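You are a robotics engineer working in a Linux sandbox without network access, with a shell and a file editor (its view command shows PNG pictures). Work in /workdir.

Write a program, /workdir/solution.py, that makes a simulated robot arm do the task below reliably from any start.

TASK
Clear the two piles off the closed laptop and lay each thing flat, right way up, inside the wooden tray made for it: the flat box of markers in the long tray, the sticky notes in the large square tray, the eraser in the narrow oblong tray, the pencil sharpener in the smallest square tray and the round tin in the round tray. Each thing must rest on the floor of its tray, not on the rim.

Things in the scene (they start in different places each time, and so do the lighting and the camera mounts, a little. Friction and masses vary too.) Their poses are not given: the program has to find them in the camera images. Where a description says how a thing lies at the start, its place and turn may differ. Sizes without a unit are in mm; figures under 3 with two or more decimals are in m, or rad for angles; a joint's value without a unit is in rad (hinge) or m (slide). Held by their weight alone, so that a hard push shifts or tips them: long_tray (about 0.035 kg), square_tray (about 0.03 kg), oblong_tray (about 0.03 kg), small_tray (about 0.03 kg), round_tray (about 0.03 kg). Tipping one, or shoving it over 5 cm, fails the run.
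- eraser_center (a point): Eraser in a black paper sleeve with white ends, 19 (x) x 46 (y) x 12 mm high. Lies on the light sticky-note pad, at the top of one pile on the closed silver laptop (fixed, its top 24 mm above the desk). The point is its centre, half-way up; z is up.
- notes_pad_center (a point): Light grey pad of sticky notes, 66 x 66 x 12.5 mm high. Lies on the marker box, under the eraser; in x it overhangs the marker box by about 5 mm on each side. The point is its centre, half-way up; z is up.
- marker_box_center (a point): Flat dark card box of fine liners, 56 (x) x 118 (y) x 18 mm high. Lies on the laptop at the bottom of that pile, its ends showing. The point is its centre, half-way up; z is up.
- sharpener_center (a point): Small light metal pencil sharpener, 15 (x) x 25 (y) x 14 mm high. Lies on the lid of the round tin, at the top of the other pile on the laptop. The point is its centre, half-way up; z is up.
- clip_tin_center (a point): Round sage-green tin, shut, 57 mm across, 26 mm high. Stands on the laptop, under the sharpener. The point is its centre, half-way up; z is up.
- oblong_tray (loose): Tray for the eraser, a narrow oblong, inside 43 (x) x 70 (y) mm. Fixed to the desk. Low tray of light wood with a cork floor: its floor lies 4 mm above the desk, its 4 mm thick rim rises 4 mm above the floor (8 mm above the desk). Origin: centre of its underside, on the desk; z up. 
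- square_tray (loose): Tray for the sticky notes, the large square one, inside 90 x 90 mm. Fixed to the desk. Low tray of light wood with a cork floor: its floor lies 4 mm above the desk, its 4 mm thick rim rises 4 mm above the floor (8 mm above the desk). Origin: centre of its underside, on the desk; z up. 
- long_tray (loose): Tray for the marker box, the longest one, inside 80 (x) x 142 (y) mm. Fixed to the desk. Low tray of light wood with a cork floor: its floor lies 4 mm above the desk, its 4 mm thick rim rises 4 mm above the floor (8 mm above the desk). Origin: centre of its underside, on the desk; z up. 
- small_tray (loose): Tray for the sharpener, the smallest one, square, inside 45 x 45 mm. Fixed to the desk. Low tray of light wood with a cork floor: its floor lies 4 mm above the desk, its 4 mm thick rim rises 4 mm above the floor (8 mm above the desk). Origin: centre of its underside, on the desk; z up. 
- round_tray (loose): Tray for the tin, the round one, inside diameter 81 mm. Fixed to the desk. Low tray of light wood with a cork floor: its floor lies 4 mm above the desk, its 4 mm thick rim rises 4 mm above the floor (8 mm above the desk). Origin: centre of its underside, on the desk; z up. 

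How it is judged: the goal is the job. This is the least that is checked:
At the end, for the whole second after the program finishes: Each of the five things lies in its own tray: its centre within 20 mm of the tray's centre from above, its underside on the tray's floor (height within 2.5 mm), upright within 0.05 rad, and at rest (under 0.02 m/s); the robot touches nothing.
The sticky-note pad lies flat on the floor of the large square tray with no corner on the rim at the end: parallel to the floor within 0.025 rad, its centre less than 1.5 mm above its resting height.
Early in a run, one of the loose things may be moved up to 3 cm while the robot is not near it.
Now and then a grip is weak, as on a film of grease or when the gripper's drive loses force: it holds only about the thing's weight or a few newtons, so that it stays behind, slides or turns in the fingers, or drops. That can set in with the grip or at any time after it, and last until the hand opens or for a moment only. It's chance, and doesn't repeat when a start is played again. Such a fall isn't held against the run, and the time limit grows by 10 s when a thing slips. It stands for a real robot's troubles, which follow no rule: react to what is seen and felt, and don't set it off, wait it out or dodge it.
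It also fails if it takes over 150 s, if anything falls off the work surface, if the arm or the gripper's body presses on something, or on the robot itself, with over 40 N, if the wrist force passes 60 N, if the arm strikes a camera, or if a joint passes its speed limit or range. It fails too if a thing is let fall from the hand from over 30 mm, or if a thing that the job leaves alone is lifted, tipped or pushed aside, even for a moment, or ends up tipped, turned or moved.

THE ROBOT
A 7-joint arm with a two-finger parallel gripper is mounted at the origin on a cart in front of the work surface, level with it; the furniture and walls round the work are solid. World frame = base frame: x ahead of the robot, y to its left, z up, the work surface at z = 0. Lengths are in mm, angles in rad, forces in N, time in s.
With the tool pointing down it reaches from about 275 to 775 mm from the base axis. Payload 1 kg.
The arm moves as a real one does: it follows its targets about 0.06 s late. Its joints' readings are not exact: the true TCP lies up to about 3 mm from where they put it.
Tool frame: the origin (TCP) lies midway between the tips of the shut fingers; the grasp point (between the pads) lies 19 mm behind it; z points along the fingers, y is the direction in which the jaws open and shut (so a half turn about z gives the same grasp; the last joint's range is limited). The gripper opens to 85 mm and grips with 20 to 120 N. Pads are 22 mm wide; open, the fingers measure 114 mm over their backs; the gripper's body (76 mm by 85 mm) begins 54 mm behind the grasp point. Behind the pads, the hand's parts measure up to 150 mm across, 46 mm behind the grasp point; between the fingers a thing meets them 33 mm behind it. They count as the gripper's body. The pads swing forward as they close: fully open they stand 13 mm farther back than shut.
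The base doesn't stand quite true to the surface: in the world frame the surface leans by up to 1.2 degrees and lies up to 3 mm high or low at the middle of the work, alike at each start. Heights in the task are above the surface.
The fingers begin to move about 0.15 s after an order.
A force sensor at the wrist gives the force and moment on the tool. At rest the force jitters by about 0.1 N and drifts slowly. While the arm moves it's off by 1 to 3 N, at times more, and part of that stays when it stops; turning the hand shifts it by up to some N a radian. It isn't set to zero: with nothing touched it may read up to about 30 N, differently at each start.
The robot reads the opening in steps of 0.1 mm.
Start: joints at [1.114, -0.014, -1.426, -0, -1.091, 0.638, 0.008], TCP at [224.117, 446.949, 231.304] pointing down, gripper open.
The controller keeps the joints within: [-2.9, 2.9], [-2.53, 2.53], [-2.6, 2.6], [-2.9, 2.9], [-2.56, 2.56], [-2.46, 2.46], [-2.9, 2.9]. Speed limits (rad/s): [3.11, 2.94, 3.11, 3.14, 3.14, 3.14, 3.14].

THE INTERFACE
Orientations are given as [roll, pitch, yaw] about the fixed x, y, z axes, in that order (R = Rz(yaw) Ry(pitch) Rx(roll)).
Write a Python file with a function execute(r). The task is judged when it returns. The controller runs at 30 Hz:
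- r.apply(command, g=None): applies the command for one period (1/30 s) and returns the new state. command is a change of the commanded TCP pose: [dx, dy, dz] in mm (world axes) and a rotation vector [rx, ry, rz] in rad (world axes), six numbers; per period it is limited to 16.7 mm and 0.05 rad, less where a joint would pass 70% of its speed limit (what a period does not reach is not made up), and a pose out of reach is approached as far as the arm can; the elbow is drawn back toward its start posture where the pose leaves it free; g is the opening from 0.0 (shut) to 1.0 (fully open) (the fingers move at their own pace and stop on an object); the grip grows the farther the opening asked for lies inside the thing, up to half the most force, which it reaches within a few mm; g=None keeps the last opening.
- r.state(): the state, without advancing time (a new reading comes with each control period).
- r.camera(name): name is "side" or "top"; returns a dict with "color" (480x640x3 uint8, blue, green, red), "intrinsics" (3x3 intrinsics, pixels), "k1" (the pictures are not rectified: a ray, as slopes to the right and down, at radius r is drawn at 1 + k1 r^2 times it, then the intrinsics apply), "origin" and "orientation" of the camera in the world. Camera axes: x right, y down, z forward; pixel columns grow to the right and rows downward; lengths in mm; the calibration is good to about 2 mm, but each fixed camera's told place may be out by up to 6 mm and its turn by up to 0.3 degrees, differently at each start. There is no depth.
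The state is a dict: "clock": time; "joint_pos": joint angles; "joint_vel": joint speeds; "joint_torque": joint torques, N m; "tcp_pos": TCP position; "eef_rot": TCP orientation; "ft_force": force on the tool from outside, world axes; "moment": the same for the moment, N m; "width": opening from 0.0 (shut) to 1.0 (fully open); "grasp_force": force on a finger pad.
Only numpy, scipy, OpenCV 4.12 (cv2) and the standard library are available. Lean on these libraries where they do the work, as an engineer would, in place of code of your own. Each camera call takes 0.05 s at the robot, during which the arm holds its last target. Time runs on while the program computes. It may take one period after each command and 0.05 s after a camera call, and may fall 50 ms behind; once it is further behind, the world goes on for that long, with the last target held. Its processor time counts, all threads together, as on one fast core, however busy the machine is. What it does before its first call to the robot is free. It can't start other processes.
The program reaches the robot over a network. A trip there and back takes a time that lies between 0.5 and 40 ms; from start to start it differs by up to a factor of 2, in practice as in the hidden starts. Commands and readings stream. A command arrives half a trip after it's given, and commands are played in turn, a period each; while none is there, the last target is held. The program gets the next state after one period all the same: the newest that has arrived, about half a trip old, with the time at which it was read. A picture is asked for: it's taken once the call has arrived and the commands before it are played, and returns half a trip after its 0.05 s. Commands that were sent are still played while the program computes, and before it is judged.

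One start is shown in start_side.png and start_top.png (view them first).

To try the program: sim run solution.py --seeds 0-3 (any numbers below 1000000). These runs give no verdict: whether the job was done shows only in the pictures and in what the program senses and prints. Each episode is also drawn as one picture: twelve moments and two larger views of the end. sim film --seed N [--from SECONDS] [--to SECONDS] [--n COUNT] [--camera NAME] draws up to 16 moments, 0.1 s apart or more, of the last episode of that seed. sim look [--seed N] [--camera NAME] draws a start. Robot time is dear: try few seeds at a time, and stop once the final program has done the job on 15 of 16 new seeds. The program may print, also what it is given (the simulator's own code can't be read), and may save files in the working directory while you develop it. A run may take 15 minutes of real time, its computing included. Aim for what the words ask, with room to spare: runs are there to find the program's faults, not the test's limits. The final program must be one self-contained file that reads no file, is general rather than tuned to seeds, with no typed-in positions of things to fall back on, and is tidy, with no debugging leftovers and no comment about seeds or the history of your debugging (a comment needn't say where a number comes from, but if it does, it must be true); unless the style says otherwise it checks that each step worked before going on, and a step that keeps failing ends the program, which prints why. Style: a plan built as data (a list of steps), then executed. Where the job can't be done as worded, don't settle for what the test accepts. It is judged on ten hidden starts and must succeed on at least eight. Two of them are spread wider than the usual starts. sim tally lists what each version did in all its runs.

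View /workdir/start_side.png

View /workdir/start_top.png

```bash
cd /workdir; ls -la; sim --help; sim run --help; sim look --help; nproc; python3 -V
```

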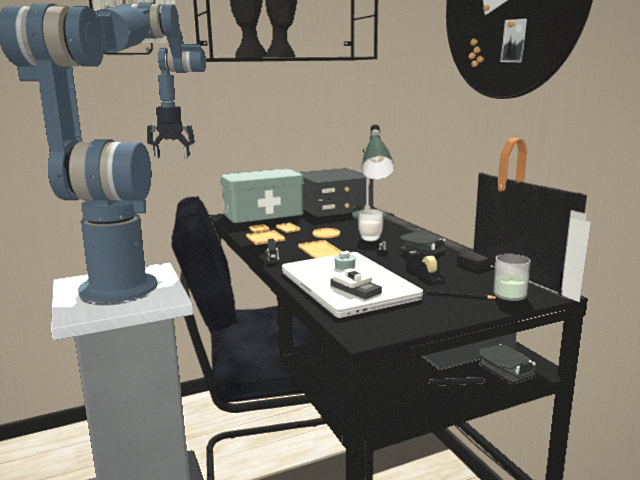

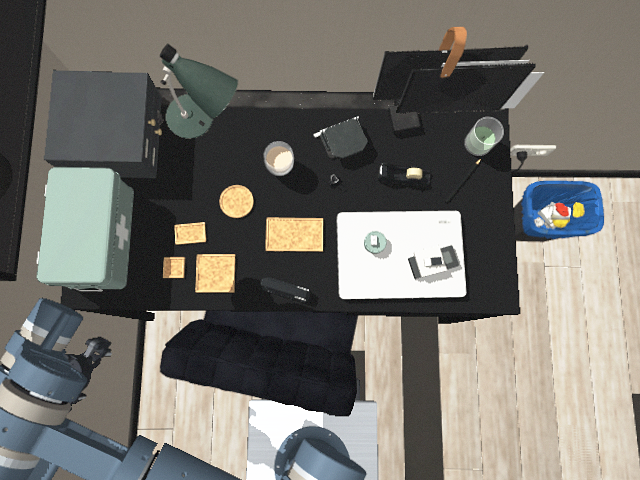

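```text
total 1004
drwxr-xr-x  3 agent agent   4096 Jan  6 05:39 .
drwxr-xr-x 23 root  root    4096 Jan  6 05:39 ..
drwxr-xr-x  2 agent agent   4096 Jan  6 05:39 pics
-rw-r--r--  1 agent agent 502372 Jan  1  1970 start_side.png
-rw-r--r--  1 agent agent 511610 Jan  1  1970 start_top.png
usage: sim [-h] {run,look,film,tally} ...

positional arguments:
  {run,look,film,tally}

options:
  -h, --help            show this help message and exit
usage: sim run [-h] [--seeds SEEDS] [--film] program

positional arguments:
  program

options:
  -h, --help     show this help message and exit
  --seeds SEEDS
  --film
usage: sim look [-h] [--seed SEED] [--camera CAMERA]

options:
  -h, --help       show this help message and exit
  --seed SEED
  --camera CAMERA
4
Python 3.13.15
```

```bash
cd /workdir; mkdir -p data; cat > cap.py <<'E'
import pickle,glob,numpy as np,time
def execute(r):
    d={'state':r.state()}
    d['top']=[r.camera('top') for i in range(4)]
    d['side']=[r.camera('side') for i in range(4)]
    print(d['state'])
    for c in('top','side'): print({k:v for k,v in d[c][0].items() if k!='color'})
    n='data/cap_%d.pkl'%(time.time()*1000)
    print(n)
    pickle.dump(d,open(n,'wb'))
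E
time sim run cap.py --seeds 0-7; ls data pics
```

```text
seed 0: ran (1.76 s)
  peaks (forces smoothed over 0.04 s; joint_speed as a share of its limit): {'wrist_N': 0.05, 'joint_speed': 0.0}
  printed:
    {'clock': 0.0, 'joint_pos': array([ 1.11358368e+00, -1.37481536e-02, -1.42673904e+00,  6.01171142e-05,
           -1.09149108e+00,  6.38362327e-01,  7.62615336e-03]), 'joint_vel': array([-2.28752167e-03, -9.97317031e-04, -1.71192238e-03, -8.86525557e-06,
            7.94062403e-04,  3.32096610e-03,  4.47040281e-04]), 'joint_torque': array([ 1.34581624e-01, -2.87821758e+01,  3.65792743e+01, -1.05650224e+00,
            1.92420188e+00,  1.14771402e-02,  6.57165991e-03]), 'tcp_pos': array([223.96399157, 446.67790309, 230.69806402]), 'eef_rot': array([-3.14154283e+00,  1.25205424e-03,  1.10596704e+00]), 'ft_force': array([ 2.3753033 ,  4.52317132, -7.57362218]), 'moment': array([ 0.09992145, -0.13679653, -0.05348277]), 'grasp_force': 0.0, 'width': 0.999718969555035}
    {'intrinsics': array([[530.29813617,   0.        , 315.30944052],
           [  0.        , 530.29813617, 243.07044591],
           [  0.        ,   0.        ,   1.        ]]), 'k1': 0.053770565529052426, 'origin': array([ 278.56005049,   19.01364561, 1352.70341903]), 'orientation': array([-2.9277347 ,  0.00557973, -1.57526312])}
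    {'intrinsics': array([[550.43739045,   0.        , 317.00103307],
           [  0.        , 550.43739045, 236.10049223],
           [  0.        ,   0.        ,   1.        ]]), 'k1': 0.02207774259948655, 'origin': array([  -89.42077182, -1352.12020462,   484.9025511 ]), 'orientation': array([-1.84255462,  0.01885081, -0.44175808])}
    data/cap_1799214364597.pkl
seed 1: ran (1.79 s)
  peaks (forces smoothed over 0.04 s; joint_speed as a share of its limit): {'wrist_N': 0.05, 'joint_speed': 0.0}
  printed:
    {'clock': 0.0, 'joint_pos': array([ 1.11360051e+00, -1.37327314e-02, -1.42676251e+00,  4.33664331e-05,
           -1.09148633e+00,  6.38406839e-01,  7.59289112e-03]), 'joint_vel': array([-0.00195909, -0.00016321,  0.00257317,  0.00193415,  0.00107599,
            0.00161613,  0.00109051]), 'joint_torque': array([ 1.35540225e-01, -2.87750429e+01,  3.65827034e+01, -1.04801132e+00,
            1.93055578e+00,  1.42166740e-02,  6.45997786e-03]), 'tcp_pos': array([223.95356297, 446.65962157, 230.67911678]), 'eef_rot': array([-3.14155993e+00,  1.33057344e-03,  1.10601448e+00]), 'ft_force': array([ 0.66192691, -4.34213187, -1.95377197]), 'moment': array([-0.03990844,  0.00589228, -0.05397073]), 'grasp_force': 0.0, 'width': 0.999718969555035}
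    {'intrinsics': array([[530.29813617,   0.        , 315.30944052],
           [  0.        , 530.29813617, 243.07044591],
           [  0.        ,   0.        ,   1.        ]]), 'k1': 0.053770565529052426, 'origin': array([ 278.36846926,    8.3527106 , 1348.14812739]), 'orientation': array([-2.95223124,  0.00342147, -1.58980333])}
    {'intrinsics': array([[550.43739045,   0.        , 317.00103307],
           [  0.        , 550.43739045, 236.10049223],
           [  0.        ,   0.        ,   1.        ]]), 'k1': 0.02207774259948655, 'origin': array([  -72.00427729, -1347.28138433,   508.26200383]), 'orientation': array([-1.87165073,  0.00645627, -0.43252092])}
    data/cap_1799214364619.pkl
seed 2: ran (1.78 s)
  peaks (forces smoothed over 0.04 s; joint_speed as a share of its limit): {'wrist_N': 0.05, 'joint_speed': 0.0}
  printed:
    {'clock': 0.0, 'joint_pos': array([ 1.11362316e+00, -1.37321554e-02, -1.42675168e+00,  5.85478340e-05,
           -1.09150464e+00,  6.38420339e-01,  7.60410613e-03]), 'joint_vel': array([ 0.00135857,  0.00073292,  0.00149416, -0.00164627,  0.00079873,
            0.00047011,  0.00039623]), 'joint_torque': array([ 1.34452944e-01, -2.87815901e+01,  3.65720427e+01, -1.05658004e+00,
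            1.92615602e+00,  1.19612401e-02, -1.14370064e-03]), 'tcp_pos': array([223.93408502, 446.66028648, 230.68268867]), 'eef_rot': array([-3.14154511e+00,  1.35224931e-03,  1.10602832e+00]), 'ft_force': array([-0.17797223, -1.62990729, -6.5074778 ]), 'moment': array([ 0.06839223,  0.09011462, -0.0266289 ]), 'grasp_force': 0.0, 'width': 0.999718969555035}
    {'intrinsics': array([[530.29813617,   0.        , 315.30944052],
           [  0.        , 530.29813617, 243.07044591],
           [  0.        ,   0.        ,   1.        ]]), 'k1': 0.053770565529052426, 'origin': array([2.64435313e+02, 6.39178556e-01, 1.37686860e+03]), 'orientation': array([-2.93314953,  0.01542863, -1.59961245])}
    {'intrinsics': array([[550.43739045,   0.        , 317.00103307],
           [  0.        , 550.43739045, 236.10049223],
           [  0.        ,   0.        ,   1.        ]]), 'k1': 0.02207774259948655, 'origin': array([  -66.89022685, -1352.30180557,   503.3523235 ]), 'orientation': array([-1.84009972,  0.01413909, -0.42880648])}
    data/cap_1799214364520.pkl
seed 3: ran (1.81 s)
  peaks (forces smoothed over 0.04 s; joint_speed as a share of its limit): {'wrist_N': 0.05, 'joint_speed': 0.0}
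  printed:
    {'clock': 0.0, 'joint_pos': array([ 1.11360683e+00, -1.37351833e-02, -1.42676849e+00,  5.66354221e-05,
           -1.09146368e+00,  6.38397972e-01,  7.60941255e-03]), 'joint_vel': array([ 0.00018619,  0.00117619, -0.00029506, -0.00112333, -0.00028941,
           -0.0014553 ,  0.00010334]), 'joint_torque': array([ 1.41694698e-01, -2.87785441e+01,  3.65757667e+01, -1.06309419e+00,
            1.92597058e+00,  1.61013550e-02,  7.94864487e-03]), 'tcp_pos': array([223.95022553, 446.67278026, 230.67893408]), 'eef_rot': array([-3.14154663e+00,  1.30269117e-03,  1.10600639e+00]), 'ft_force': array([2.1441013 , 0.01549936, 0.2473448 ]), 'moment': array([-0.0020381 , -0.03396306, -0.0219397 ]), 'grasp_force': 0.0, 'width': 0.999718969555035}
    {'intrinsics': array([[530.29813617,   0.        , 315.30944052],
           [  0.        , 530.29813617, 243.07044591],
           [  0.        ,   0.        ,   1.        ]]), 'k1': 0.053770565529052426, 'origin': array([2.79721448e+02, 2.46067139e-01, 1.37189155e+03]), 'orientation': array([-2.94533413,  0.01182958, -1.58302215])}
    {'intrinsics': array([[550.43739045,   0.        , 317.00103307],
           [  0.        , 550.43739045, 236.10049223],
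           [  0.        ,   0.        ,   1.        ]]), 'k1': 0.02207774259948655, 'origin': array([  -89.91344576, -1354.73626425,   499.86872102]), 'orientation': array([-1.85838643, -0.03307085, -0.42861352])}
    data/cap_1799214364790.pkl
seed 4: ran (1.79 s)
  peaks (forces smoothed over 0.04 s; joint_speed as a share of its limit): {'wrist_N': 0.05, 'joint_speed': 0.0}
  printed:
    {'clock': 0.0, 'joint_pos': array([ 1.11360447e+00, -1.37320229e-02, -1.42675643e+00,  7.01289337e-05,
           -1.09148282e+00,  6.38396824e-01,  7.57289432e-03]), 'joint_vel': array([-6.90903526e-04, -1.06451674e-03, -8.82941672e-04,  5.20837875e-04,
            5.71999844e-04, -5.38625355e-04,  9.75139518e-05]), 'joint_torque': array([ 1.37012710e-01, -2.87873628e+01,  3.65731601e+01, -1.05527195e+00,
            1.92272573e+00,  2.13515595e-02, -2.87164510e-03]), 'tcp_pos': array([223.94455401, 446.67157122, 230.68178408]), 'eef_rot': array([-3.14153333e+00,  1.31188600e-03,  1.10604268e+00]), 'ft_force': array([-5.36353978, -0.47053772, -1.60977781]), 'moment': array([ 0.01901363,  0.15546649, -0.04525033]), 'grasp_force': 0.0, 'width': 0.999718969555035}
    {'intrinsics': array([[530.29813617,   0.        , 315.30944052],
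           [  0.        , 530.29813617, 243.07044591],
           [  0.        ,   0.        ,   1.        ]]), 'k1': 0.053770565529052426, 'origin': array([ 280.58276008,    6.58175071, 1344.74985565]), 'orientation': array([-2.92642884,  0.01307625, -1.6437818 ])}
    {'intrinsics': array([[550.43739045,   0.        , 317.00103307],
           [  0.        , 550.43739045, 236.10049223],
           [  0.        ,   0.        ,   1.        ]]), 'k1': 0.02207774259948655, 'origin': array([  -82.99090384, -1346.01444609,   508.754184  ]), 'orientation': array([-1.85149213, -0.02450475, -0.43696924])}
    data/cap_1799214376530.pkl
seed 5: ran (1.82 s)
  peaks (forces smoothed over 0.04 s; joint_speed as a share of its limit): {'wrist_N': 0.05, 'joint_speed': 0.0}
  printed:
    {'clock': 0.0, 'joint_pos': array([ 1.11360810e+00, -1.37498666e-02, -1.42676081e+00,  3.09726421e-05,
           -1.09147962e+00,  6.38375680e-01,  7.56779743e-03]), 'joint_vel': array([-1.14315311e-03, -2.05805580e-03,  8.31164951e-04, -4.38777158e-05,
            7.00598666e-04, -2.92144075e-03, -1.20468670e-03]), 'joint_torque': array([ 1.39987825e-01, -2.87890953e+01,  3.65796975e+01, -1.06637742e+00,
            1.92143858e+00,  1.01897956e-02,  9.48248910e-03]), 'tcp_pos': array([223.96112595, 446.67165846, 230.68918298]), 'eef_rot': array([-3.1415717e+00,  1.2737847e-03,  1.1060452e+00]), 'ft_force': array([ 1.01751032, -5.31377227, -1.04534691]), 'moment': array([-0.32215052, -0.10111398,  0.22456879]), 'grasp_force': 0.0, 'width': 0.999718969555035}
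    {'intrinsics': array([[530.29813617,   0.        , 315.30944052],
           [  0.        , 530.29813617, 243.07044591],
           [  0.        ,   0.        ,   1.        ]]), 'k1': 0.053770565529052426, 'origin': array([ 254.78881106,    6.56994781, 1374.57567477]), 'orientation': array([-2.92090861,  0.01036613, -1.60758843])}
    {'intrinsics': array([[550.43739045,   0.        , 317.00103307],
           [  0.        , 550.43739045, 236.10049223],
           [  0.        ,   0.        ,   1.        ]]), 'k1': 0.02207774259948655, 'origin': array([  -60.94792708, -1357.38275644,   494.15402284]), 'orientation': array([-1.8461415 ,  0.01627302, -0.41229854])}
    data/cap_1799214376218.pkl
seed 6: ran (1.77 s)
  peaks (forces smoothed over 0.04 s; joint_speed as a share of its limit): {'wrist_N': 0.05, 'joint_speed': 0.0}
  printed:
    {'clock': 0.0, 'joint_pos': array([ 1.11358217e+00, -1.37526306e-02, -1.42676142e+00,  4.94159545e-05,
           -1.09151023e+00,  6.38417435e-01,  7.59691375e-03]), 'joint_vel': array([ 0.00010654, -0.00124034, -0.00056855,  0.00068697,  0.00016772,
           -0.00067585,  0.00031021]), 'joint_torque': array([ 1.43061756e-01, -2.87754125e+01,  3.65795787e+01, -1.05522267e+00,
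            1.91828673e+00,  1.56174702e-02,  1.47992522e-03]), 'tcp_pos': array([223.95425994, 446.64610614, 230.68768364]), 'eef_rot': array([-3.14155406e+00,  1.34412901e-03,  1.10599308e+00]), 'ft_force': array([-2.34368019,  6.03259229,  0.66805144]), 'moment': array([0.16350386, 0.06162878, 0.01870432]), 'grasp_force': 0.0, 'width': 0.999718969555035}
    {'intrinsics': array([[530.29813617,   0.        , 315.30944052],
           [  0.        , 530.29813617, 243.07044591],
           [  0.        ,   0.        ,   1.        ]]), 'k1': 0.053770565529052426, 'origin': array([ 262.5627119 ,  -12.15937857, 1375.40631119]), 'orientation': array([-2.93657401,  0.00676738, -1.54725847])}
    {'intrinsics': array([[550.43739045,   0.        , 317.00103307],
           [  0.        , 550.43739045, 236.10049223],
           [  0.        ,   0.        ,   1.        ]]), 'k1': 0.02207774259948655, 'origin': array([  -86.74534983, -1357.33961753,   509.10802424]), 'orientation': array([-1.85534128, -0.00975762, -0.42720788])}
    data/cap_1799214376516.pkl
seed 7: ran (1.77 s)
  peaks (forces smoothed over 0.04 s; joint_speed as a share of its limit): {'wrist_N': 0.05, 'joint_speed': 0.0}
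  printed:
    {'clock': 0.0, 'joint_pos': array([ 1.11358833e+00, -1.37314489e-02, -1.42676500e+00,  2.45101812e-05,
           -1.09148268e+00,  6.38381129e-01,  7.59602920e-03]), 'joint_vel': array([ 6.01489065e-05,  1.30016878e-04,  1.99132413e-03, -1.29606246e-03,
            5.38241267e-04,  7.89966062e-04, -7.43560538e-04]), 'joint_torque': array([ 1.49217630e-01, -2.87865361e+01,  3.65677156e+01, -1.04862192e+00,
            1.92220128e+00,  3.80854429e-03,  7.09591306e-03]), 'tcp_pos': array([223.96997737, 446.66104868, 230.67770629]), 'eef_rot': array([-3.14157836e+00,  1.30485771e-03,  1.10599618e+00]), 'ft_force': array([ 1.27047556, -4.23427012,  0.46385172]), 'moment': array([-0.09915871, -0.02221721,  0.01154304]), 'grasp_force': 0.0, 'width': 0.999718969555035}
    {'intrinsics': array([[530.29813617,   0.        , 315.30944052],
           [  0.        , 530.29813617, 243.07044591],
           [  0.        ,   0.        ,   1.        ]]), 'k1': 0.053770565529052426, 'origin': array([ 279.71155004,   17.29962248, 1344.93742916]), 'orientation': array([-2.94378602, -0.01788167, -1.58644416])}
    {'intrinsics': array([[550.43739045,   0.        , 317.00103307],
           [  0.        , 550.43739045, 236.10049223],
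           [  0.        ,   0.        ,   1.        ]]), 'k1': 0.02207774259948655, 'origin': array([  -87.57977331, -1371.09794181,   479.04818242]), 'orientation': array([-1.83331604, -0.02477349, -0.41984899])}
    data/cap_1799214377773.pkl
8 run
data:
cap_1799214364520.pkl
cap_1799214364597.pkl
cap_1799214364619.pkl
cap_1799214364790.pkl
cap_1799214376218.pkl
cap_1799214376516.pkl
cap_1799214376530.pkl
cap_1799214377773.pkl

pics:

real	0m25.629s
user	0m0.027s
sys	0m0.004s
```

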